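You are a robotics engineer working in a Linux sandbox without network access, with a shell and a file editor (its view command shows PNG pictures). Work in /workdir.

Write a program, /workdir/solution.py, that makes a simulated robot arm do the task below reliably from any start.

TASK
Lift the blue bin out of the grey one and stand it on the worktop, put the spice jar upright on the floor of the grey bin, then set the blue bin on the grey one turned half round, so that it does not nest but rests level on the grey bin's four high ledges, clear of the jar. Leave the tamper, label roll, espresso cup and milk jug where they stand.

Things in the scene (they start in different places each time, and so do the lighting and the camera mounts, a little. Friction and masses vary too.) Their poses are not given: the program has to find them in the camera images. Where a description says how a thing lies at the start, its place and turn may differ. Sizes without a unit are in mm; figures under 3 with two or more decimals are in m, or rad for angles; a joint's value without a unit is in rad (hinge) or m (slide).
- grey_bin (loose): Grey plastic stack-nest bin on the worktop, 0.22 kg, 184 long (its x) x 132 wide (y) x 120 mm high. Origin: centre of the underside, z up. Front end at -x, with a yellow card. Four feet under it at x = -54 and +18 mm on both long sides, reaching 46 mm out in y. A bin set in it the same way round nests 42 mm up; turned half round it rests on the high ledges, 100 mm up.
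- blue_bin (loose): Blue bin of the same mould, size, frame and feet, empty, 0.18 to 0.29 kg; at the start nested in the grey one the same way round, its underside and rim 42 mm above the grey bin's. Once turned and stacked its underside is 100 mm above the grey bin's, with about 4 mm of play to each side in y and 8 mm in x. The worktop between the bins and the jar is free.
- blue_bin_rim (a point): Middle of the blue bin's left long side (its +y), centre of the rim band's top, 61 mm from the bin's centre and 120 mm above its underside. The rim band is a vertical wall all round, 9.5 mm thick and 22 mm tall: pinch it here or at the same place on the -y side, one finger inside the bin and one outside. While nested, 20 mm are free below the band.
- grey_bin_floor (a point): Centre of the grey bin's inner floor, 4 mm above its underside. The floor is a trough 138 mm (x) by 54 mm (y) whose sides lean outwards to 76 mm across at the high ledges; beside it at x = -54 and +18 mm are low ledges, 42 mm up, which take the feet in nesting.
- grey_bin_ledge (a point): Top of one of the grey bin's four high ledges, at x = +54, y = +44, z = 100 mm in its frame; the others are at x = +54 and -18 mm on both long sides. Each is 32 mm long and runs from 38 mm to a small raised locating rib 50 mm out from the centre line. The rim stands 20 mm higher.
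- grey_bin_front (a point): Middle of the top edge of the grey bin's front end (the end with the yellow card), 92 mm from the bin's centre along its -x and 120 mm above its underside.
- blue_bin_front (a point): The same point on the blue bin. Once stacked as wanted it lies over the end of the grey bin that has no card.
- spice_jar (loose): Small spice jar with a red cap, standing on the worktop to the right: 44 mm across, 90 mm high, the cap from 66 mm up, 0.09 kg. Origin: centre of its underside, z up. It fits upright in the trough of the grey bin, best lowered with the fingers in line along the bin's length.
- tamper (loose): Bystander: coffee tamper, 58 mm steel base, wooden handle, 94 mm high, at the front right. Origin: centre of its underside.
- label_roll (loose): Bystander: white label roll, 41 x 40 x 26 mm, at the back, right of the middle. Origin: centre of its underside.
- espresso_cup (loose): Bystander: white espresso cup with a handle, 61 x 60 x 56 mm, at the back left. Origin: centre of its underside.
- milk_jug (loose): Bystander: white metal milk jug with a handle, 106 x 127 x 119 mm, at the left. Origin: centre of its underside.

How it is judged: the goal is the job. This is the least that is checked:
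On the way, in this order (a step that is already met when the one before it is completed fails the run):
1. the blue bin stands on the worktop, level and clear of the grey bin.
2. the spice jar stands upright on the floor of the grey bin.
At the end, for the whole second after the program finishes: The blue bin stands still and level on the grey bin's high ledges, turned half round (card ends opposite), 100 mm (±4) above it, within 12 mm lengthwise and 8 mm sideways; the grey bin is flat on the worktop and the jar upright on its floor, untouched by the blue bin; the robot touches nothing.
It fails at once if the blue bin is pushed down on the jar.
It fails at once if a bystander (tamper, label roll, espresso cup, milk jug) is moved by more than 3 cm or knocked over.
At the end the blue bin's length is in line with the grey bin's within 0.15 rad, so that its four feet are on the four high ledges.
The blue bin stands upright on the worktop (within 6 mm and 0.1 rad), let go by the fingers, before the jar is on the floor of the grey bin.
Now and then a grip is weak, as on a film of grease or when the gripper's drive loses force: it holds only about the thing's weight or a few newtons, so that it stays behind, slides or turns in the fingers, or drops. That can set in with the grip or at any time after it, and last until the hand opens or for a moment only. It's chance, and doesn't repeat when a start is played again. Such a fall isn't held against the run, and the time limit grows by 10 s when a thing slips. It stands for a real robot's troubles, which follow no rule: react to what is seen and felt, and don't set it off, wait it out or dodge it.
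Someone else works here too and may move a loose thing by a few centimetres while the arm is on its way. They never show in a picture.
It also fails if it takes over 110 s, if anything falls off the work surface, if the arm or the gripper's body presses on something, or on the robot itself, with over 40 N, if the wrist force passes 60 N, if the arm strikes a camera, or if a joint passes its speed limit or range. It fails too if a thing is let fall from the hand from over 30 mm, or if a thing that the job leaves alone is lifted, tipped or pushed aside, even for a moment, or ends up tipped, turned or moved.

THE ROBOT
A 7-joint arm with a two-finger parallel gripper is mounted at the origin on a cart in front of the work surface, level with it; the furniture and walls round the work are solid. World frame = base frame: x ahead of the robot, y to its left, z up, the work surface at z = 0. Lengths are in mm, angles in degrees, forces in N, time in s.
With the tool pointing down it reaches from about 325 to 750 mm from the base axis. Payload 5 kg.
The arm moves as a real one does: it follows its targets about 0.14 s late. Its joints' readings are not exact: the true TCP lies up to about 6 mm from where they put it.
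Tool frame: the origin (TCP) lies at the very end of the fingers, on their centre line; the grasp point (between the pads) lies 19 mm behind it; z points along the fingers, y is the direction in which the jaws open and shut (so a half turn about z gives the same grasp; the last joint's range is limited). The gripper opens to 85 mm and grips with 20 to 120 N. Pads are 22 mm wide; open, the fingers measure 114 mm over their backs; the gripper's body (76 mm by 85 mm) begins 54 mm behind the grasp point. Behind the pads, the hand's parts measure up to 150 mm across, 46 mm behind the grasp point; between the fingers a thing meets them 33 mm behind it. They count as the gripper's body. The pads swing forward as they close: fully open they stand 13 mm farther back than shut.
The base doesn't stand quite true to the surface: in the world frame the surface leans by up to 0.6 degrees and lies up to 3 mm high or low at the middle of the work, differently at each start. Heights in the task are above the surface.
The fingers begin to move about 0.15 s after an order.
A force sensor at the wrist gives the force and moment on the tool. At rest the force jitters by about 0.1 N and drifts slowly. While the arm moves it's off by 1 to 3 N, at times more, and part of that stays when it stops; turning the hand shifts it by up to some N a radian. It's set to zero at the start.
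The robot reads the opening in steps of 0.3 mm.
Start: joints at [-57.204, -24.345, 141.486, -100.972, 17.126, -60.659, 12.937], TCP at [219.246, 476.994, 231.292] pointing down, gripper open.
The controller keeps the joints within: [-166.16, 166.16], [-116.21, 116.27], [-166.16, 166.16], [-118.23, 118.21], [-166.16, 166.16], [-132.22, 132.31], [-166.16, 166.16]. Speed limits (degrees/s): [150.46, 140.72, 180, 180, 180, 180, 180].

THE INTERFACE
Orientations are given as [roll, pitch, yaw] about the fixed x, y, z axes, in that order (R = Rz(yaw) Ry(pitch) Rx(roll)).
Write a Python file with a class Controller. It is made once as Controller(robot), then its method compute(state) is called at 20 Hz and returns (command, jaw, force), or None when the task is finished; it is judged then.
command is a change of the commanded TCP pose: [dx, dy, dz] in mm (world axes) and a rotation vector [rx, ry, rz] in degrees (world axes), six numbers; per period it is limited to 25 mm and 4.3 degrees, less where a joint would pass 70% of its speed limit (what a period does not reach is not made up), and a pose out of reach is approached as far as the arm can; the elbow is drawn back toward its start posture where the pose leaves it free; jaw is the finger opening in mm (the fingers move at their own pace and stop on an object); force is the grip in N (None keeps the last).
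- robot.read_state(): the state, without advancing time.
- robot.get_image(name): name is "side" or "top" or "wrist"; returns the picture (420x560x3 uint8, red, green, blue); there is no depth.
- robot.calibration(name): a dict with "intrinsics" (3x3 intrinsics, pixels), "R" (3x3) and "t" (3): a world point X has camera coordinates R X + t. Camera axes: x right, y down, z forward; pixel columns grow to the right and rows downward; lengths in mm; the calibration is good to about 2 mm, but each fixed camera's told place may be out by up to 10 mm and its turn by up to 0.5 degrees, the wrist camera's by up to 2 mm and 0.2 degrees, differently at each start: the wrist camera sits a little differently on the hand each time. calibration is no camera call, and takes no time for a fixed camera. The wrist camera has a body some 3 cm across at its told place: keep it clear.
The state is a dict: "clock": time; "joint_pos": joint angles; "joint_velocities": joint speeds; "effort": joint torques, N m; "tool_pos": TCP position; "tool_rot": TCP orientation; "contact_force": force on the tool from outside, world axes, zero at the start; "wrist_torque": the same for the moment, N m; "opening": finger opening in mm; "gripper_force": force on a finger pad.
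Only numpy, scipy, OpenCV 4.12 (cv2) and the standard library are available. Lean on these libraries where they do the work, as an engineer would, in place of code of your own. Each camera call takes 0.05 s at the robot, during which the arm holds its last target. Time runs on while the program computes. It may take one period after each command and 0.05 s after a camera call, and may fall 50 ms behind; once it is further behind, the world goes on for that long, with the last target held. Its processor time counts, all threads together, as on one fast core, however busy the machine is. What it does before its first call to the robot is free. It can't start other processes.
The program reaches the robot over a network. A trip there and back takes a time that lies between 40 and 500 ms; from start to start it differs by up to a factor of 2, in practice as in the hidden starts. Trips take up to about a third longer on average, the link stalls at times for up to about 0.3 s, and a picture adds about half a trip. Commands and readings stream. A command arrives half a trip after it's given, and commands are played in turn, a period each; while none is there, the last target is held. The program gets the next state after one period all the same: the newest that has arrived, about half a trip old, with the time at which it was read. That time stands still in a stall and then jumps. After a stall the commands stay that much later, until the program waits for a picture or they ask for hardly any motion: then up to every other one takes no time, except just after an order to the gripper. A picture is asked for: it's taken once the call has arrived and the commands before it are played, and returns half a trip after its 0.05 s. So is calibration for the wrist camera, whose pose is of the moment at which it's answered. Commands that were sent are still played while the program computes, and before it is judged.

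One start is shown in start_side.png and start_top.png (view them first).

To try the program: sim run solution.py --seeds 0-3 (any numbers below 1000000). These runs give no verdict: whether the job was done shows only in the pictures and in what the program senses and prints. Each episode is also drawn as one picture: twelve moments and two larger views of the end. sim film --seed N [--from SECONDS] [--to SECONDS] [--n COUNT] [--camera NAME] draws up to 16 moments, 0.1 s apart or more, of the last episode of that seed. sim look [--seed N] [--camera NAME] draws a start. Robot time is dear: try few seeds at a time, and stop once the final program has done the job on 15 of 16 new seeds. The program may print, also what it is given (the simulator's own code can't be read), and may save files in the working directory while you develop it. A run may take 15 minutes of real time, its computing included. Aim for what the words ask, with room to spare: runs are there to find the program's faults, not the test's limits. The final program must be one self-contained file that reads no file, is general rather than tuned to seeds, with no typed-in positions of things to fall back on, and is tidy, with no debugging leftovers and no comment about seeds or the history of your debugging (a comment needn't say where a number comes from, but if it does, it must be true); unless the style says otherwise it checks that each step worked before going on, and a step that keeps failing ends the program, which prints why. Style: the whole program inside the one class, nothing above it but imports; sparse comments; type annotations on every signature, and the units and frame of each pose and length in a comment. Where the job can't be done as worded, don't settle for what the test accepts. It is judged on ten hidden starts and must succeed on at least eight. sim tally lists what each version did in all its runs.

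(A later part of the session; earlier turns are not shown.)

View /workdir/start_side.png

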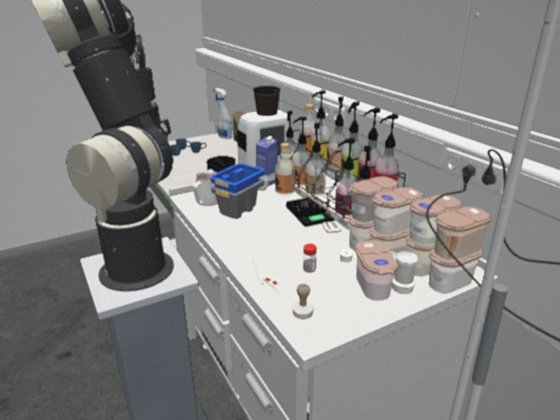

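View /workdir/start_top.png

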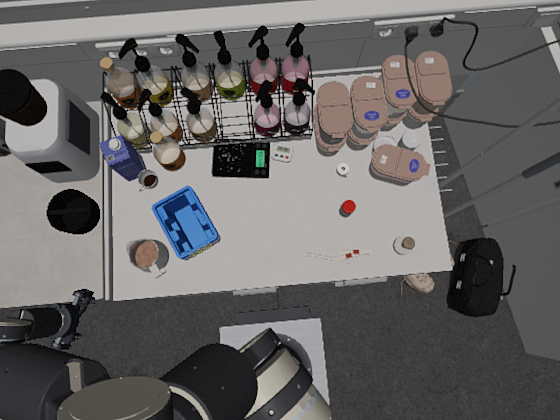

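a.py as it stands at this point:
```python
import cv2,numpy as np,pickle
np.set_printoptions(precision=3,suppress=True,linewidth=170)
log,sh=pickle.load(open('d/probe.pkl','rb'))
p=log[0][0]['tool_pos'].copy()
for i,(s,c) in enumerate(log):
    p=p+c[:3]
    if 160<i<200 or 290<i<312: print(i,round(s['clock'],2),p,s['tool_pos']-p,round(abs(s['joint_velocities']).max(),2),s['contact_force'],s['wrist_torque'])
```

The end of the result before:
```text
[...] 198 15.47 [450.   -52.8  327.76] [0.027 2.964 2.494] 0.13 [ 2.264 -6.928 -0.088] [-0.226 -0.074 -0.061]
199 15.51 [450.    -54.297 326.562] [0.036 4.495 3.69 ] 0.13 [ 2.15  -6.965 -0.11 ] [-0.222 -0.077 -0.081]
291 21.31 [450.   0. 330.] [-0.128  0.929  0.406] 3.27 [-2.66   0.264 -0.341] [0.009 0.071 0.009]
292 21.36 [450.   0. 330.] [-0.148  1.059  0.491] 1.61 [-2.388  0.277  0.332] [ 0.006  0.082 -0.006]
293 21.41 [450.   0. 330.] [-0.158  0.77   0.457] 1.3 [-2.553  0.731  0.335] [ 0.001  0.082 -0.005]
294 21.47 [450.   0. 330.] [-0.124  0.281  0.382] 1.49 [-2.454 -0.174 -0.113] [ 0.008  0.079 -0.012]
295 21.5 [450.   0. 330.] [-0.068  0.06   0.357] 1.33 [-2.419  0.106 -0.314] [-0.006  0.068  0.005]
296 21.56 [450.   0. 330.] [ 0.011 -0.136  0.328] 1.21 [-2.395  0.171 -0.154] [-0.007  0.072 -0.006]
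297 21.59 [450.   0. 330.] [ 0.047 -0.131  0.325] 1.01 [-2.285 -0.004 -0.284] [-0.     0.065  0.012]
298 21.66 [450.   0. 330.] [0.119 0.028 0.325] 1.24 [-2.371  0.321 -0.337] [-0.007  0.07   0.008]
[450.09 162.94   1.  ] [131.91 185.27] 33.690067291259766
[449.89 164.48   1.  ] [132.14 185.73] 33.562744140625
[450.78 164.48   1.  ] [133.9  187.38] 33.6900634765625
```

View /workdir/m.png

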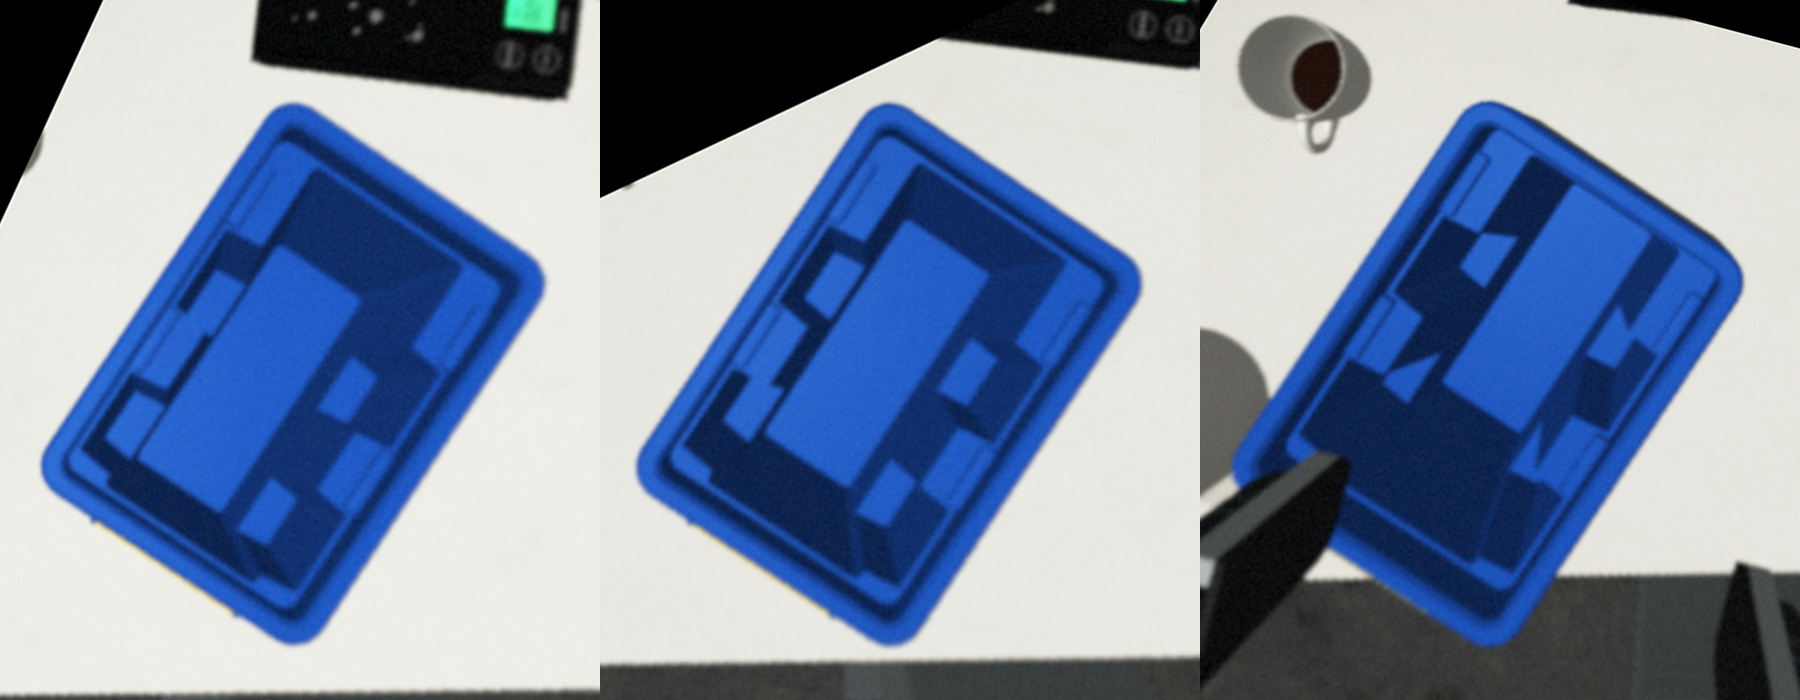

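```bash
cd /workdir; cat > solution.py <<'E'
from typing import Any, Generator

import cv2
import numpy as np
from scipy.optimize import least_squares
from scipy.spatial.transform import Rotation


class Controller:
    """Parks the blue bin, puts the jar in the grey bin and stacks the blue bin on it, turned half round.

    Lengths are in mm, angles in degrees, forces in N, times in s. A pose is [x, y, z, yaw, tilt_x, tilt_y]
    in the world frame: turned by yaw about z, then by the rotation vector (tilt_x, tilt_y, 0).
    The hand frame is the tool frame flipped about its x: origin at the TCP, x to the camera, z up the arm.
    """

    Steps = Generator[np.ndarray, None, Any]
    View = dict[str, Any]

    # Bin frame, mm.
    HALF = np.array([92.0, 66.0])
    RIM_Z, BAND, NEST_Z, LEDGE_Z, FLOOR_Z = 120.0, 9.5, 42.0, 100.0, 4.0
    PINCH_Y, PINCH_Z = 61.25, 106.0
    # Jar frame, mm.
    JAR_R, JAR_H, CAP_Z, JAR_GRIP_Z = 22.0, 90.0, 66.0, 58.0
    # Jaw openings, mm, and grips, N.
    BIN_JAW, JAR_JAW, BIN_GRIP, JAR_GRIP = 36.0, 72.0, 60.0, 30.0
    # Hand yaw less the TCP's bearing from the base, degrees, that keeps the last joint in range.
    YAW_RANGE = (-112.0, 186.0)
    # Obstacle map: world x, y of cell (0, 0), mm; cell size, mm; rows (x) and columns (y).
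    MAP_ORIGIN, MAP_CELL, MAP_SHAPE = np.array([150.0, -750.0]), 4.0, (175, 340)
    TRIES = 4

    def __init__(self, robot: Any) -> None:
        self.robot = robot
        self.state: dict[str, Any] = {}
        self.target = np.zeros(6)  # commanded hand pose
        self.jaw, self.grip = 85.0, self.BIN_GRIP
        self.held: float | None = None  # opening on the thing held, mm
        self.blue, self.grey, self.jar = np.zeros(6), np.zeros(6), np.zeros(6)  # latest poses
        self.mount = np.eye(4)  # wrist camera in the hand frame, mm
        self.intrinsics = np.eye(3)
        self.obstacles = np.zeros(self.MAP_SHAPE, np.uint8)
        self.tall_clearance = np.zeros(self.MAP_SHAPE)
        self.steps = self.run()

    def compute(self, state: dict[str, Any]) -> tuple[np.ndarray, float, float] | None:
        self.state = state
        try:
            return next(self.steps), self.jaw, self.grip
        except StopIteration:
            self.say("done")
        except RuntimeError as error:
            self.say(f"giving up: {error}")
        return None

    def say(self, text: str) -> None:
        print(f"{self.state['clock']:5.1f} s  {text}")

    # Geometry

    @staticmethod
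    def frame(pose: np.ndarray) -> np.ndarray:
        """The 4x4 transform of a pose."""
        c, s = np.cos(np.radians(pose[3])), np.sin(np.radians(pose[3]))
        matrix = np.eye(4)
        matrix[:3, :3] = cv2.Rodrigues(np.radians([pose[4], pose[5], 0.0]))[0] @ [[c, -s, 0], [s, c, 0], [0, 0, 1]]
        matrix[:3, 3] = pose[:3]
        return matrix

    def pose_of(self, matrix: np.ndarray, near_yaw: float) -> np.ndarray:
        """The pose of a 4x4 transform, its yaw within half a turn of near_yaw."""
        up = matrix[:3, 2]
        axis = np.array([-up[1], up[0], 0.0])
        sine = np.linalg.norm(axis)
        tilt = axis * np.arctan2(sine, up[2]) / max(sine, 1e-12)
        flat = cv2.Rodrigues(-tilt)[0] @ matrix[:3, :3]
        yaw = near_yaw + self.wrap(np.degrees(np.arctan2(flat[1, 0], flat[0, 0])) - near_yaw)
        return np.r_[matrix[:3, 3], yaw, np.degrees(tilt[:2])]

    @staticmethod
    def wrap(angle: Any, period: float = 360.0) -> Any:
        return (angle + period / 2) % period - period / 2

    @staticmethod
    def apply(matrix: np.ndarray, points: Any) -> np.ndarray:
        return np.asarray(points, float) @ matrix[:3, :3].T + matrix[:3, 3]

    def shifted(self, pose: np.ndarray, x: float = 0.0, y: float = 0.0, z: float = 0.0) -> np.ndarray:
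        """The pose moved along its own axes, mm."""
        return np.r_[self.apply(self.frame(pose), [x, y, z]), pose[3:]]

    @staticmethod
    def at_height(pose: np.ndarray, z: float) -> np.ndarray:
        """The pose at world height z, mm."""
        return np.r_[pose[:2], z, pose[3:]]

    @staticmethod
    def level(pose: np.ndarray) -> np.ndarray:
        return np.r_[pose[:4], 0.0, 0.0]

    @staticmethod
    def tilt(pose: np.ndarray) -> float:
        return float(np.hypot(pose[4], pose[5]))

    def hand(self) -> np.ndarray:
        """The hand pose as last read."""
        matrix = np.eye(4)
        matrix[:3, :3] = Rotation.from_euler("xyz", self.state["tool_rot"], degrees=True).as_matrix() * [1, -1, -1]
        matrix[:3, 3] = self.state["tool_pos"]
        return self.pose_of(matrix, self.target[3])

    def in_range(self, pose: np.ndarray) -> np.ndarray | None:
        """The hand pose with its yaw unwound into the wrist's range, or None if it has no such yaw."""
        bearing = np.degrees(np.arctan2(pose[1], pose[0]))
        middle = bearing + np.mean(self.YAW_RANGE)
        yaw = middle + self.wrap(pose[3] - middle)
        return np.r_[pose[:3], yaw, pose[4:]] if self.YAW_RANGE[0] <= yaw - bearing <= self.YAW_RANGE[1] else None

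    def pinch(self, bin_pose: np.ndarray, turned: bool) -> np.ndarray:
        """The hand pose on the rim with the bin to the hand's right; turned: facing the bin's front."""
        matrix = self.frame(bin_pose) @ self.frame(np.array([0, 0, 0, 180.0 * turned, 0, 0]))
        return self.shifted(self.pose_of(matrix, 0.0), 0.0, self.PINCH_Y, self.PINCH_Z)

    # Pictures

    def fixed_view(self, name: str) -> View:
        told = self.robot.calibration(name)
        extrinsics = np.eye(4)
        extrinsics[:3, :3], extrinsics[:3, 3] = told["R"], told["t"]
        image = self.robot.get_image(name).astype(np.float32)
        return {"image": image, "P": told["intrinsics"] @ extrinsics[:3], "eye": np.linalg.inv(extrinsics)[:3, 3],
                "open": np.ones(image.shape[:2], np.uint8)}

    def look(self) -> Steps:
        """A wrist picture: P projects world mm to pixels, open marks what the hand does not hide."""
        yield from self.wait(7)
        image = self.robot.get_image("wrist").astype(np.float32)
        self.state = self.robot.read_state()
        hand = self.frame(self.hand())
        camera = hand @ self.mount
        view = {"image": image, "P": self.intrinsics @ np.linalg.inv(camera)[:3], "eye": camera[:3, 3],
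                "hand": hand, "open": np.ones(image.shape[:2], np.uint8)}
        gap = self.state["opening"] / 2
        for side in (-1, 1):
            # Boxes round a finger and its linkage: hand frame, mm.
            for half_x, ys, zs in ((13, (gap - 2, gap + 12), (-2, 50)), (21, (0, gap + 34), (48, 100))):
                corners = [(x, side * y, z) for x in (-half_x, half_x) for y in ys for z in zs]
                self.hide(view, self.apply(hand, corners))
        return view

    def hide(self, view: View, points: np.ndarray) -> None:
        cv2.fillConvexPoly(view["open"], cv2.convexHull(self.project(view, points).astype(np.int32)), 0)

    @staticmethod
    def project(view: View, points: np.ndarray) -> np.ndarray:
        pixels = points @ view["P"][:, :3].T + view["P"][:, 3]
        return pixels[..., :2] / np.maximum(pixels[..., 2:], 1.0)

    @staticmethod
    def unproject(view: View, pixels: np.ndarray, z: float) -> np.ndarray:
        """World x, y (mm) where the pixels' rays meet the height z (mm)."""
        homography = view["P"] @ np.array([[1, 0, 0], [0, 1, 0], [0, 0, z], [0, 0, 1.0]])
        return cv2.perspectiveTransform(np.reshape(pixels, (-1, 1, 2)).astype(float), np.linalg.inv(homography))[:, 0]

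    @staticmethod
    def rectify(view: View, image: np.ndarray, plane: np.ndarray, corner: Any, cell: float,
                shape: tuple[int, int]) -> np.ndarray:
        """The image on the xy plane of a frame: rows along x, columns along y, from corner (mm) in cells (mm)."""
        grid = np.array([[0, cell, corner[0]], [cell, 0, corner[1]], [0, 0, 0], [0, 0, 1.0]])
        return cv2.warpPerspective(image, view["P"] @ plane @ grid, shape[::-1],
                                   flags=cv2.INTER_LINEAR | cv2.WARP_INVERSE_MAP)

    @staticmethod
    def sample(image: np.ndarray, pixels: np.ndarray) -> np.ndarray:
        return cv2.remap(image, pixels.astype(np.float32), None, cv2.INTER_LINEAR)

    @staticmethod
    def colour_mask(view: View, colour: str) -> np.ndarray:
        red, green, blue = cv2.split(cv2.GaussianBlur(view["image"], (3, 3), 0))
        if colour == "blue":
            mask = (blue - red > 0.3 * blue + 6) & (green - red > 0.2 * (blue - red)) & (blue > green)
        else:
            mask = (red - green > 0.42 * red + 8) & (np.abs(green - blue) < 0.2 * (red - green))
        return mask.astype(np.uint8)

    def blobs(self, view: View, colour: str) -> list[np.ndarray]:
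        mask = cv2.morphologyEx(self.colour_mask(view, colour), cv2.MORPH_OPEN, np.ones((3, 3), np.uint8))
        contours = cv2.findContours(mask, cv2.RETR_EXTERNAL, cv2.CHAIN_APPROX_NONE)[0]
        return [contour[:, 0] for contour in contours if len(contour) >= 12]

    # Finding the bins

    def spot_blue(self, view: View, z: float) -> np.ndarray | None:
        """Rough pose of the blue bin from its outline, taking its underside to be at height z (mm)."""
        best, best_error = None, 70.0
        for blob in self.blobs(view, "blue"):
            centre, size, angle = cv2.minAreaRect(self.unproject(view, blob, z + self.RIM_Z).astype(np.float32))
            error = abs(max(size) - 2 * self.HALF[0]) + abs(min(size) - 2 * self.HALF[1])
            if error < best_error:
                yaw = self.wrap(angle + 90.0 * (size[0] < size[1]), 180.0)
                best, best_error = np.r_[centre, z, yaw, 0.0, 0.0], error
        return best

    def shading(self, view: View, colour: str) -> tuple[np.ndarray, np.ndarray]:
        """An image in which that bin's rim is bright, and the mask of where it may be used."""
        red, green, blue = cv2.split(view["image"])
        if colour == "blue":
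            return blue - red, view["open"]
        covered = cv2.dilate(self.colour_mask(view, "blue"), np.ones((5, 5), np.uint8))
        return (red + green + blue) / 3, view["open"] & (1 - covered)

    def search_rim(self, view: View, colour: str, guess: np.ndarray) -> np.ndarray:
        """The bin pose within 70 mm and 24 degrees of the guess whose rim lies best on the picture's edges."""
        shade, usable = self.shading(view, colour)
        shade = cv2.GaussianBlur(shade, (0, 0), 1.0)
        usable = usable.astype(np.float32)
        cell, reach = 2.0, 35
        half = np.round(self.HALF / cell).astype(int)
        band = round(self.BAND / cell)
        shape = tuple(int(n) for n in 2 * (half + reach) + 1)
        best, best_score = guess, -np.inf
        for turn in np.arange(-24.0, 25.0, 3.0):
            pose = guess + [0, 0, 0, turn, 0, 0]
            plane = self.frame(self.shifted(pose, z=self.RIM_Z))
            flat, seen = (self.rectify(view, image, plane, -(half + reach) * cell, cell, shape)
                          for image in (shade, usable))
            seen = cv2.erode(seen, np.ones((3, 3), np.uint8))
            score = np.zeros((2 * reach + 1, 2 * reach + 1), np.float32)
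            for axis in (0, 1):
                slope = np.gradient(flat, axis=axis)
                slope *= seen / (np.abs(slope) + 8.0)
                length = int(2 * half[1 - axis] - 12 + 1)
                box = (length, 1) if axis == 0 else (1, length)
                signed, strength = (cv2.boxFilter(image, -1, box, normalize=False) for image in (slope, np.abs(slope)))
                for side in (-1, 1):
                    outer = strength if colour == "grey" else -side * signed
                    for image, offset in ((outer, half[axis]), (side * signed, half[axis] - band)):
                        row, column = half + side * offset * np.eye(2, dtype=int)[axis]
                        score += image[row:row + 2 * reach + 1, column:column + 2 * reach + 1]
            if score.max() > best_score:
                row, column = np.unravel_index(score.argmax(), score.shape)
                best, best_score = self.shifted(pose, (row - reach) * cell, (column - reach) * cell), score.max()
        return best

    def rim_points(self) -> tuple[np.ndarray, np.ndarray, np.ndarray]:
        """Points on the rim top's straight edges (bin frame, mm), their normals off the band, and which are outer."""
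        points, normals, outer = [], [], []
        for axis in (0, 1):
            along = np.arange(-self.HALF[1 - axis] + 16, self.HALF[1 - axis] - 15, 4.0)
            for side in (-1, 1):
                for is_outer in (True, False):
                    edge = np.full((len(along), 3), self.RIM_Z)
                    edge[:, axis], edge[:, 1 - axis] = side * (self.HALF[axis] - self.BAND * (not is_outer)), along
                    points.append(edge)
                    normals.append(np.tile(np.eye(3)[axis] * (side if is_outer else -side), (len(along), 1)))
                    outer.append(np.full(len(along), is_outer))
        return np.vstack(points), np.vstack(normals), np.concatenate(outer)

    def fit_rim(self, view: View, colour: str, guess: np.ndarray, z_spread: float, tilt_spread: float,
                reaches: tuple[float, ...] = (5.0, 3.0, 2.0)) -> np.ndarray | None:
        """The bin pose fitted to the rim's edges, sought within each of the reaches (mm) in turn.

        The spreads (mm, degrees) say how well the guess's height and tilt are known. None if it fits badly.
        """
        shade, usable = self.shading(view, colour)
        shade = cv2.GaussianBlur(shade, (0, 0), 0.7)
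        points, normals, outer = self.rim_points()
        points = points - [0, 0, self.RIM_Z]
        prior = self.shifted(guess, z=self.RIM_Z)
        weights = 1.0 / np.array([100, 100, z_spread, 100, tilt_spread, tilt_spread])
        rim = prior
        for reach in reaches:
            offsets = np.arange(-reach - 0.5, reach + 0.6, 0.25)
            lines = self.project(view, self.apply(self.frame(rim), points[:, None] + normals[:, None] * offsets[:, None]))
            visible = self.sample(usable, lines).min(axis=1) > 0
            fall = -np.gradient(self.sample(shade, lines), 0.25, axis=1)
            if colour == "grey":
                fall[outer] = np.abs(fall[outer])
            fall = cv2.GaussianBlur(fall, (7, 1), 1.5)
            peak = fall.argmax(axis=1)
            found = visible & (peak > 0) & (peak < len(offsets) - 1) & (fall.max(axis=1) > 3.0)
            if found.sum() < 30:
                return None
            edges = lines[found, peak[found]]
            tangents = np.cross(normals[found], [0, 0, 1])
            matrix = self.frame(rim)
            along = (self.project(view, self.apply(matrix, points[found] + tangents))
                     - self.project(view, self.apply(matrix, points[found])))
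            across = along[:, ::-1] * [1, -1] / np.linalg.norm(along, axis=1, keepdims=True)
            model = points[found]

            def residuals(pose: np.ndarray) -> np.ndarray:
                misses = np.sum((self.project(view, self.apply(self.frame(pose), model)) - edges) * across, axis=1)
                return np.r_[misses / np.sqrt(1 + np.abs(misses)), 3.0 * (pose - prior) * weights]

            rim = least_squares(residuals, rim, method="lm", max_nfev=60, xtol=1e-5, ftol=1e-4).x
        good = np.abs(residuals(rim)[:-6]) < 1.0
        on_ends = np.abs(normals[found][good, 0]) > 0.5
        view["fit"] = (int(visible.sum()), int(found.sum()), int(good.sum()), int(on_ends.sum()))
        if good.sum() < 0.5 * visible.sum() or min(on_ends.sum(), (~on_ends).sum()) < 8:
            return None
        return self.shifted(rim, z=-self.RIM_Z)

    def find_bin(self, view: View, colour: str, guess: np.ndarray, z_spread: float = 10.0,
                 tilt_spread: float = 3.0) -> np.ndarray | None:
        return self.fit_rim(view, colour, self.search_rim(view, colour, guess), z_spread, tilt_spread)

    # Finding the jar

    def find_jar(self, view: View, near: np.ndarray | None, z: float) -> np.ndarray | None:
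        """Pose of the upright jar whose underside is near height z (mm), from the outline of its cap."""
        best, best_cost = None, np.inf
        angles = np.radians(np.arange(0, 360, 10))
        ring = np.c_[np.cos(angles), np.sin(angles)]
        cap = np.vstack([np.c_[self.JAR_R * ring, np.full(len(ring), h)] for h in (self.CAP_Z, self.JAR_H)])
        for blob in self.blobs(view, "red"):
            flat = self.unproject(view, blob, z + self.JAR_H)
            size = cv2.minAreaRect(flat.astype(np.float32))[1]
            if not (32 < min(size) < 58 and max(size) < 75):
                continue
            outline = (blob @ ring.T).max(axis=0) + 0.3

            def residuals(place: np.ndarray) -> np.ndarray:
                return np.r_[(self.project(view, cap + place) @ ring.T).max(axis=0) - outline, (place[2] - z) / 2]

            fit = least_squares(residuals, np.r_[flat.mean(axis=0), z], method="lm", max_nfev=60)
            miss = np.sqrt(np.mean(fit.fun ** 2)) * np.ptp(flat, axis=0).sum() / np.ptp(blob, axis=0).sum()
            cost = miss + (0.0 if near is None else np.linalg.norm(fit.x[:2] - near[:2]) / 50)
            view["jar"] = (round(miss, 2), np.round(size, 1))
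            if miss < 2.5 and cost < best_cost:
                best, best_cost = np.r_[fit.x, 0.0, 0.0, 0.0], cost
        return best

    # Planning

    def map_worktop(self, view: View) -> None:
        """Marks all that is not bare worktop, whose colour is taken between the bins and the jar."""
        smooth = cv2.GaussianBlur(view["image"], (3, 3), 0)
        between = np.linspace(self.blue[:3], self.jar[:3], 40)[16:36] * [1, 1, 0]
        seeds = self.project(view, between).round().astype(int)
        colours = smooth[seeds[:, 1], seeds[:, 0]]
        colour = np.median(colours, axis=0)
        edges = cv2.morphologyEx(smooth, cv2.MORPH_GRADIENT, np.ones((3, 3), np.uint8)).max(axis=2)
        bare = (np.abs(smooth / colour - 1).max(axis=2) < 0.22) & (edges < 0.07 * colour.mean())
        labels = cv2.connectedComponents(bare.astype(np.uint8), connectivity=4)[1]
        worktop = np.bincount(labels[seeds[:, 1], seeds[:, 0]], minlength=2)[1:].argmax() + 1
        free = (labels == worktop).astype(np.uint8)

        def on_map(mask: np.ndarray, z: float) -> np.ndarray:
            return self.rectify(view, mask, self.frame(np.array([0, 0, z, 0, 0, 0])), self.MAP_ORIGIN,
                                self.MAP_CELL, self.MAP_SHAPE)

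        self.obstacles = 1 - on_map(free, 0.0)
        # Thin marks are flat litter; the jar is no obstacle to its own grasp.
        bulky = cv2.morphologyEx(1 - on_map(free, 60.0), cv2.MORPH_OPEN,
                                 cv2.getStructuringElement(cv2.MORPH_ELLIPSE, (9, 9)))
        cv2.circle(bulky, self.cells(self.jar[:2])[::-1].tolist(), round((self.JAR_R + 22) / self.MAP_CELL), 0, -1)
        self.tall_clearance = cv2.distanceTransform(1 - bulky, cv2.DIST_L2, 5) * self.MAP_CELL

    def cells(self, points: np.ndarray) -> np.ndarray:
        """Map rows and columns of world x, y (mm)."""
        cells = np.round((points - self.MAP_ORIGIN) / self.MAP_CELL).astype(int)
        return np.clip(cells, 0, np.array(self.MAP_SHAPE) - 1)

    def footprint(self, pose: np.ndarray) -> np.ndarray:
        """World x, y (mm) of a grid over a bin's outline."""
        grid = [(x, y, 0) for x in np.linspace(-1, 1, 9) for y in np.linspace(-1, 1, 7)]
        return self.apply(self.frame(pose), grid * np.r_[self.HALF, 0])[:, :2]

    def gap_to_grey(self, points: np.ndarray) -> np.ndarray:
        """Distance (mm) of world x, y points from the grey bin's outline."""
        local = (points - self.grey[:2]) @ self.frame(self.level(self.grey))[:2, :2]
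        return np.linalg.norm(np.maximum(np.abs(local) - self.HALF, 0), axis=-1)

    def parking_place(self, turned: bool, jar_in: bool) -> np.ndarray:
        """A clear pose for the blue bin, as now pinched, from which it can be pinched again for stacking."""
        clearance = cv2.distanceTransform(1 - self.obstacles, cv2.DIST_L2, 5) * self.MAP_CELL
        places = np.mgrid[340:640:12, -420:300:12].reshape(2, -1).T.astype(float)
        places = places[clearance[tuple(self.cells(places).T)] > self.HALF[1]]
        best, best_score = None, -np.inf
        for yaw in np.arange(-180.0, 180.0, 15.0):
            pose = np.array([0, 0, self.grey[2], yaw, 0, 0])
            points = places[:, None] + self.footprint(pose)
            gaps = np.minimum(clearance[tuple(np.moveaxis(self.cells(points), -1, 0))] + 15, self.gap_to_grey(points))
            if not jar_in:
                gaps = np.minimum(gaps, np.linalg.norm(points - self.jar[:2], axis=-1) - self.JAR_R - 15)
            gap = gaps.min(axis=1)
            score = np.minimum(gap, 70.0) - 0.04 * np.linalg.norm(places - self.grey[:2], axis=1)
            score[gap < 20] = -np.inf
            for grasp in (self.pinch(pose, turned), self.pinch(pose, True)):
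                hands = places + grasp[:2]
                bearing = np.degrees(np.arctan2(hands[:, 1], hands[:, 0]))
                off_middle = np.abs(self.wrap(grasp[3] - bearing - np.mean(self.YAW_RANGE)))
                radius = np.linalg.norm(hands, axis=1)
                score -= 0.3 * np.maximum(off_middle - 125, 0) + 0.3 * np.maximum(430 - radius, 0)
                score[(off_middle > np.ptp(self.YAW_RANGE) / 2 - 8) | (radius < 360) | (radius > 700)] = -np.inf
            if len(score) and score.max() > best_score:
                best, best_score = np.r_[places[score.argmax()], pose[2:]], score.max()
        if best is None:
            raise RuntimeError("no free place on the worktop for the blue bin")
        return best

    def jar_grasp(self) -> np.ndarray:
        """The hand pose on the jar that leaves fingers and camera the most room."""
        # Discs (hand frame x, y and radius, mm) that cover the fingers, their linkage and the camera.
        discs = np.array([[0, 45, 15], [0, -45, 15], [0, 62, 8], [0, -62, 8], [85, -9, -10]], float)
        blue = self.footprint(self.blue)
        best, best_score = None, -np.inf
        for turn in np.arange(-180.0, 180.0, 10.0):
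            yaw = self.grey[3] + 90 + turn
            grasp = self.in_range(np.r_[self.jar[:2], self.jar[2] + self.JAR_GRIP_Z, yaw, 0.0, 0.0])
            if grasp is None:
                continue
            centres = self.apply(self.frame(grasp), discs * [1, 1, 0])[:, :2]
            gaps = np.minimum(self.tall_clearance[tuple(self.cells(centres).T)],
                              np.linalg.norm(centres[:, None] - blue, axis=-1).min(axis=1)) - discs[:, 2]
            score = min(gaps.min(), 45.0) - 0.04 * abs(grasp[3] - self.target[3]) - 0.04 * abs(turn)
            if score > best_score:
                best, best_score = grasp, score
        return best

    # Motion

    def wait(self, periods: int) -> Steps:
        for _ in range(periods):
            yield np.zeros(6)

    def command(self, pose: np.ndarray) -> np.ndarray:
        turn = self.frame(pose)[:3, :3] @ self.frame(self.target)[:3, :3].T
        step = np.r_[pose[:3] - self.target[:3], Rotation.from_matrix(turn).as_rotvec(degrees=True)]
        self.target = pose
        return step

    def slipped(self) -> bool:
        return self.held is not None and abs(self.state["opening"] - self.held) > 3.0

    def move(self, *poses: np.ndarray, speed: float = 280.0, pivot: float = 0.0, limit: float = np.inf) -> Steps:
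        """Goes through the hand poses at speed (mm/s), turning about the point at pivot (hand frame y, mm).

        Stops and returns False if the thing held slips or the force changes by more than limit.
        """
        corners = [self.shifted(pose, y=pivot) for pose in (self.target, *poses)]
        track = [corners[0]]
        for start, end in zip(corners, corners[1:]):
            seconds = max(np.linalg.norm(end[:3] - start[:3]) / speed, np.linalg.norm(end[3:] - start[3:]) / 72.0)
            track.extend(np.linspace(start, end, int(seconds * 20) + 2)[1:])
        ramp = 7
        padded = np.pad(track, ((ramp - 2, ramp - 1), (0, 0)), mode="edge")
        force = np.array(self.state["contact_force"])
        for pose in np.lib.stride_tricks.sliding_window_view(padded, ramp, axis=0).mean(axis=-1):
            if self.slipped() or np.linalg.norm(self.state["contact_force"] - force) > limit:
                return False
            yield self.command(self.shifted(pose, y=-pivot))
        return True

    def settle(self) -> Steps:
        """Waits for the hand to reach its target and makes up what the arm's controller left out."""
        goal = self.target
        for _ in range(3):
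            history = []
            for period in range(60):
                yield np.zeros(6)
                error = self.hand() - goal
                history.append((self.state["clock"], error))
                earlier = [past for clock, past in history if clock < self.state["clock"] - 0.12]
                if earlier and np.abs(error - earlier[-1]).max() < 0.4:
                    if np.abs(error[:3]).max() < 1.2 and np.abs(error[3:]).max() < 0.4:
                        return True
                    if period > 20:
                        break
            self.target = self.hand()
            yield from self.move(goal, speed=100.0)
        return False

    def touch_down(self, pose: np.ndarray, margin: float) -> Steps:
        """Lowers the thing held until it is felt to stand, which is expected within margin (mm) of the hand pose."""
        if not (yield from self.move(self.at_height(pose, pose[2] + margin), speed=90.0, limit=12.0)):
            return False
        yield from self.settle()
        forces = []
        for _ in range(4):
            forces.append(self.state["contact_force"][2])
            yield np.zeros(6)
        for period in range(int(2 * margin / 0.2) + 30):
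            if self.slipped():
                return False
            if self.state["contact_force"][2] - np.mean(forces) > 2.5:
                self.say(f"touch at {self.hand()[2] - pose[2]:.1f}")
                yield self.command(self.at_height(self.target, self.hand()[2]))
                return True
            yield self.command(self.at_height(self.target, max(self.target[2] - 0.2, pose[2] - margin - 2)))
        return False

    def set_jaw(self, opening: float) -> Steps:
        """Moves the fingers towards the opening (mm) and waits until they stand."""
        self.held, self.jaw = None, opening
        start, history = self.state["opening"], []
        for _ in range(50):
            yield np.zeros(6)
            now = self.state["opening"]
            history.append((self.state["clock"], now))
            earlier = [past for clock, past in history if clock < self.state["clock"] - 0.14]
            if abs(now - opening) < 2 or (abs(now - start) > 3 and earlier and abs(now - earlier[-1]) < 0.4):
                return

    def close_on(self, width: float, grip: float) -> Steps:
        """Grips a thing of that width (mm); False if something else, or nothing, is between the fingers."""
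        self.grip = grip
        yield from self.set_jaw(0.0)
        self.say(f"closed {self.state['opening']:.1f} {self.state['gripper_force']:.1f}")
        if abs(self.state["opening"] - width) > 4.0:
            return False
        self.held = self.state["opening"]
        return True

    def travel(self, pose: np.ndarray, height: float, pivot: float = 0.0) -> Steps:
        """Goes to the hand pose, crossing at no less than height (world z, mm)."""
        height = max(height, min(pose[2], self.target[2]))
        over = self.at_height(self.target, max(height, self.target[2])), self.at_height(pose, max(height, pose[2]))
        return (yield from self.move(*over, pose, pivot=pivot))

    # The job

    def survey(self) -> None:
        self.target = self.hand()
        told = self.robot.calibration("wrist")
        extrinsics = np.eye(4)
        extrinsics[:3, :3], extrinsics[:3, 3] = told["R"], told["t"]
        self.state = self.robot.read_state()
        self.intrinsics, self.mount = told["intrinsics"], np.linalg.inv(extrinsics @ self.frame(self.hand()))
        for _ in range(self.TRIES):
            view = self.fixed_view("top")
            blue, jar = self.spot_blue(view, self.NEST_Z), self.find_jar(view, None, 0.0)
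            if blue is not None and jar is not None:
                self.blue, self.grey, self.jar = blue, self.at_height(blue, 0.0), self.at_height(jar, 0.0)
                self.map_worktop(view)
                return
        raise RuntimeError("the top camera does not show the blue bin and the jar")

    def pick_blue(self, turned: bool) -> Steps:
        self.jaw = self.BIN_JAW
        for _ in range(self.TRIES):
            grasp = self.in_range(self.pinch(self.level(self.blue), turned))
            yield from self.travel(self.shifted(grasp, -15.0, -15.0, 105.0), 250.0)
            view = yield from self.look()
            blue = self.find_bin(view, "blue", self.blue)
            self.say(f"blue {blue} {view.get('fit')}")
            if blue is None:
                continue
            self.blue = blue
            grasp = self.in_range(self.pinch(self.level(blue), turned))
            yield from self.move(self.shifted(grasp, z=32.0))
            view = yield from self.look()
            blue = self.find_bin(view, "blue", self.blue, 1.0, 0.3)
            self.say(f"blue {blue} {view.get('fit')}")
            if blue is None or np.linalg.norm(blue[:2] - self.blue[:2]) > 5:
                continue
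            self.blue = blue
            grasp = self.in_range(self.pinch(self.level(blue), turned))
            yield from self.move(grasp, speed=70.0, limit=12.0)
            yield from self.settle()
            return (yield from self.close_on(self.BAND, self.BIN_GRIP))
        return False

    def blue_in_hand(self, view: View, turned: bool) -> np.ndarray | None:
        """The held bin's transform in the hand frame, mm."""
        nominal = self.frame(np.array([0, -self.PINCH_Y, -self.PINCH_Z, 180.0 * turned, 0, 0]))
        blue = self.fit_rim(view, "blue", self.pose_of(view["hand"] @ nominal, 0.0), 10.0, 5.0)
        if blue is None:
            return None
        held = np.linalg.inv(view["hand"]) @ self.frame(blue)
        self.say(f"in hand {self.pose_of(held, 0.0)} {view['fit']}")
        return held

    def run(self) -> Steps:
        self.survey()
        self.say(f"{self.blue} {self.jar}")
        yield from self.pick_blue(False)
        self.grey = self.at_height(self.level(self.blue), self.blue[2] - self.NEST_Z)
        place = self.parking_place(False, False)
        self.say(f"park {place}")
        grasp = self.in_range(self.pinch(place, False))
        high = self.grey[2] + self.RIM_Z + self.PINCH_Z + 16
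        view = yield from self.look()
        self.blue_in_hand(view, False)
        yield from self.move(self.at_height(self.target, high), speed=150.0)
        yield from self.travel(self.shifted(grasp, z=30.0), high, -self.PINCH_Y)
        view = yield from self.look()
        self.blue_in_hand(view, False)
        yield from self.touch_down(grasp, 6.0)
        yield from self.set_jaw(self.BIN_JAW)
        yield from self.move(self.shifted(self.target, z=30.0), self.shifted(self.target, -15, -15, 105))
        view = yield from self.look()
        self.blue = self.find_bin(view, "blue", place)
        self.say(f"blue {self.blue} {view.get('fit')}")
        self.jaw = self.JAR_JAW
        grasp = self.jar_grasp()
        for height in (120.0, 55.0):
            yield from self.travel(self.shifted(grasp, z=height), 170.0 if height > 100 else 0.0)
            view = yield from self.look()
            self.jar = self.find_jar(view, self.jar, self.blue[2])
            self.say(f"jar {self.jar} {view.get('jar')}")
            grasp[:3] = self.jar[:3] + [0, 0, self.JAR_GRIP_Z]
        yield from self.move(grasp, speed=90.0, limit=12.0)
        yield from self.settle()
        yield from self.close_on(2 * self.JAR_R, self.JAR_GRIP)
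        high = self.grey[2] + self.RIM_Z + self.JAR_GRIP_Z + 25
        drop = self.in_range(self.shifted(self.grey, z=self.FLOOR_Z + self.JAR_GRIP_Z) + [0, 0, 0, 90, 0, 0])
        yield from self.travel(self.shifted(self.at_height(drop, high), x=-55.0), high)
        view = yield from self.look()
        self.grey = self.find_bin(view, "grey", self.grey)
        self.say(f"grey {self.grey} {view.get('fit')}")
        drop = self.in_range(self.level(self.shifted(self.grey, z=self.FLOOR_Z + self.JAR_GRIP_Z)) + [0, 0, 0, 90, 0, 0])
        yield from self.move(self.at_height(drop, high))
        view = yield from self.look()
        self.say(f"grey {self.find_bin(view, 'grey', self.grey)} {view.get('fit')}")
        yield from self.touch_down(drop, 6.0)
        yield from self.set_jaw(64.0)
        yield from self.move(self.at_height(drop, 150.0), self.shifted(self.at_height(drop, high), x=-55.0))
        view = yield from self.look()
        self.grey = self.find_bin(view, "grey", self.grey)
        self.say(f"grey {self.grey} {view.get('fit')} jar {self.find_jar(view, self.grey, self.grey[2] + 4)} {view.get('jar')}")
        yield from self.pick_blue(True)
        high = self.grey[2] + self.RIM_Z + self.PINCH_Z + 16
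        goal = self.level(self.grey) + [0, 0, self.LEDGE_Z, 180, 0, 0]
        grasp = self.in_range(self.pinch(goal, True))
        yield from self.move(self.at_height(self.target, high), speed=150.0)
        yield from self.travel(self.shifted(self.at_height(grasp, high), -30.0, -45.0), high, -self.PINCH_Y)
        view = yield from self.look()
        held = self.blue_in_hand(view, True)
        self.grey = self.find_bin(view, "grey", self.grey, 2.0, 0.3)
        self.say(f"grey {self.grey} {view.get('fit')}")
        goal = self.level(self.grey) + [0, 0, self.LEDGE_Z, 180, 0, 0]
        grasp = self.in_range(self.pose_of(self.frame(goal) @ np.linalg.inv(held), 0.0))
        yield from self.move(self.at_height(grasp, high), speed=120.0)
        yield from self.settle()
        yield from self.touch_down(grasp, 4.0)
        yield from self.set_jaw(self.BIN_JAW)
        yield from self.move(self.shifted(self.target, z=30.0), self.shifted(self.level(self.target), -15, -15, 105))
        view = yield from self.look()
        self.blue = self.find_bin(view, "blue", goal)
        self.say(f"blue {self.blue} {view.get('fit')}")
E
cat > devtail.py <<'E'


import pickle, os, time
np.set_printoptions(precision=1, suppress=True, linewidth=170)
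Base = Controller
class Controller(Base):
    def __init__(s, robot):
        super().__init__(robot); s.log=[]; s.views=[]; s.fits=[]; s.tag=None
    def keep(s,v):
        v['clock']=s.state['clock']; v['state']=s.state; v['poses']=(s.blue.copy(),s.grey.copy(),s.jar.copy()); v['draw']=[]; s.views.append(v); return v
    def fixed_view(s,n): return s.keep(super().fixed_view(n))
    def look(s,*a,**k):
        v=yield from super().look(*a,**k); return s.keep(v)
    def fit_rim(s,v,c,g,*a,**k):
        r=super().fit_rim(v,c,g,*a,**k); v['draw'].append((c,g,r)); return r
    def dump(s):
        vs=[{**v,'image':v['image'].astype('u1')} for v in s.views]
        pickle.dump(dict(log=s.log,views=vs,obs=s.obstacles,tall=s.tall_clearance,mount=s.mount),open(f'd/{s.tag}.pkl','wb'))
    def compute(s,st):
        if s.tag is None: s.tag=str(int(time.time()*100)%10**8)+'_'+str(np.random.default_rng().integers(1000)); print('tag',s.tag)
        try: r=super().compute(st)
        except Exception:
            import traceback; print(traceback.format_exc()); r=None
        s.log.append((st,s.target.copy(),s.jaw))
        if r is None or len(s.log)%400==0 or (st['clock']>105 and len(s.log)%40==0): s.dump()
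        return r
E
cat > dev.sh <<'E'
cat solution.py devtail.py ${2:-} > dev.py; sim run dev.py --seeds $1
E
cat > show.py <<'E'
import sys,pickle,cv2,numpy as np,glob,os
from solution import Controller
c=Controller(None)
f=f'd/{sys.argv[1]}.pkl' if len(sys.argv)>1 and sys.argv[1]!='-' else max(glob.glob('d/*.pkl'),key=os.path.getmtime)
D=pickle.load(open(f,'rb')); out=[]
V=D['views']
if len(sys.argv)>2: V=[V[int(i)] for i in sys.argv[2].split(',')]
for i,v in enumerate(V):
    im=np.ascontiguousarray(v['image'][:,:,::-1])
    cv2.drawContours(im,cv2.findContours(1-v['open'],0,2)[0],-1,(0,120,0))
    for col,g,r in v['draw']:
        for u in c.project(v,c.apply(c.frame(g if r is None else r),c.rim_points()[0])): cv2.circle(im,tuple(np.round(u).astype(int).tolist()),1,(0,0,255) if r is None else (0,255,255),-1)
    cv2.putText(im,f"{i} t={v['clock']:.1f}",(5,20),0,.7,(255,0,255),2); out.append(im)
n=4 if len(out)>6 else 3 if len(out)>4 else 2
while len(out)%n: out.append(out[0]*0)
cv2.imwrite('m.png',np.vstack([np.hstack(out[i:i+n]) for i in range(0,len(out),n)]))
E
cat > t1.py <<'E'
import pickle,cv2,numpy as np,time
from solution import Controller
np.set_printoptions(precision=1,suppress=True,linewidth=170)
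log,sh=pickle.load(open('d/probe.pkl','rb'))
def V(im,k):
    E=np.eye(4);E[:3,:3]=k['R'];E[:3,3]=k['t']
    return dict(image=im.astype('f4'),P=k['intrinsics']@E[:3],eye=np.linalg.inv(E)[:3,3],open=np.ones(im.shape[:2],'u1'))
c=Controller(None); out=[]
for i in list(range(1,7))+list(range(9,29)):
    v=V(cv2.imread(f'pics/look_{i}.png')[:,:,::-1],sh[0][2])
    c.blue=c.spot_blue(v,42);c.jar=c.find_jar(v,None,0); print(i,c.blue,c.jar,v.get('jar'),end=' ')
    if c.blue is None or c.jar is None: print(); continue
    c.grey=c.at_height(c.blue,0); c.map_worktop(v); t=time.process_time(); p=c.parking_place(False,False); print(p,round(time.process_time()-t,2)); c.blue=p; g=c.jar_grasp()
    im=cv2.cvtColor((255-c.obstacles*100-(c.tall_clearance==0)*80).astype('u1'),cv2.COLOR_GRAY2BGR)
    for q in c.cells(c.footprint(p)): im[q[0],q[1]]=(255,0,0)
    for a in ([0,45,0],[0,-45,0],[85,0,0]): cv2.circle(im,c.cells(c.apply(c.frame(g),a)[:2])[::-1].tolist(),3,(0,0,255) if a[1] else (0,200,0),-1)
    out.append(im[::-1,::-1])
while len(out)%5: out.append(out[0]*0)
cv2.imwrite('m.png',np.vstack([np.hstack(out[i:i+5]) for i in range(0,len(out),5)]))
g=np.array([460,150,42,-28,0,0.])
for n,im,k,st in sh[3:]:
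    if n=='wrist':
        v=V(im,k);t=time.process_time();print(c.find_bin(v,'blue',g),v.get('fit'),time.process_time()-t,c.find_jar(v,None,0),v.get('jar'))
E
python3 t1.py
```

View /workdir/m.png

```text
1 [455.6 157.4  42.  -34.3   0.    0. ] None (np.float64(3.68), array([35.8, 49.2])) 
2 [559.5 332.   42.   16.1   0.    0. ] None (np.float64(3.54), array([36. , 46.1])) 
3 [524.9 227.5  42.  -13.5   0.    0. ] None (np.float64(5.06), array([32.6, 38.8])) 
4 [527.1  82.7  42.    6.5   0.    0. ] None (np.float64(4.88), array([38.7, 38.6])) 
5 [489.1  98.1  42.  -34.8   0.    0. ] None (np.float64(4.04), array([35.8, 45.5])) 
6 [513.3 267.6  42.  -10.9   0.    0. ] None (np.float64(3.38), array([36. , 39.7])) 
9 [548.4 264.6  42.   -4.6   0.    0. ] None None 
10 [463.2 202.1  42.  -30.7   0.    0. ] None (np.float64(4.54), array([36., 39.])) 
11 [462.4 274.3  42.   38.2   0.    0. ] None (np.float64(4.15), array([35.9, 42. ])) 
12 [533.6 153.6  42.   23.2   0.    0. ] None (np.float64(5.07), array([32.5, 42.2])) 
13 [521.  187.2  42.   -0.5   0.    0. ] None (np.float64(4.38), array([42.4, 42.2])) 
14 [409.1 261.1  42.  -21.4   0.    0. ] None (np.float64(4.54), array([32.5, 42. ])) 
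15 [461.7 292.2  42.    4.5   0.    0. ] None (np.float64(4.68), array([32.5, 45.6])) 
16 [526.9 144.9  42.  -14.7   0.    0. ] None (np.float64(4.32), array([36.9, 38.8])) 
17 [491.  212.8  42.   14.2   0.    0. ] None (np.float64(3.88), array([44. , 38.2])) 
18 [532.8 292.4  42.  -31.4   0.    0. ] None (np.float64(4.38), array([34.3, 35.6])) 
19 [521.  176.   42.   -4.4   0.    0. ] None (np.float64(5.11), array([32.6, 38.7])) 
20 [540.7 200.6  42.    4.7   0.    0. ] None (np.float64(4.51), array([37.6, 34.9])) 
21 [488.  207.9  42.   -7.8   0.    0. ] None (np.float64(4.54), array([35.8, 42.1])) 
22 [513.1 256.4  42.  -20.3   0.    0. ] None (np.float64(5.03), array([32.6, 41.9])) 
23 [545.5 223.9  42.   15.2   0.    0. ] None (np.float64(4.24), array([39. , 49.1])) 
24 [506.8 237.2  42.  -18.9   0.    0. ] None (np.float64(3.66), array([36.5, 37.6])) 
25 [546.2 177.4  42.   27.9   0.    0. ] None (np.float64(5.39), array([32.5, 38.4])) 
26 [499.5 180.9  42.  -30.    0.    0. ] None (np.float64(4.11), array([32.6, 45.8])) 
27 [484.3 202.6  42.  -12.4   0.    0. ] None (np.float64(4.43), array([35.9, 42.4])) 
28 [527.   95.1  42.    0.6   0.    0. ] None (np.float64(4.96), array([36.7, 33.3])) 
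Traceback (most recent call last):
  File "/workdir/t1.py", line 19, in <module>
    cv2.imwrite('m.png',np.vstack([np.hstack(out[i:i+5]) for i in range(0,len(out),5)]))
                        ~~~~~~~~~^^^^^^^^^^^^^^^^^^^^^^^^^^^^^^^^^^^^^^^^^^^^^^^^^^^^^^
ValueError: need at least one array to concatenate
```

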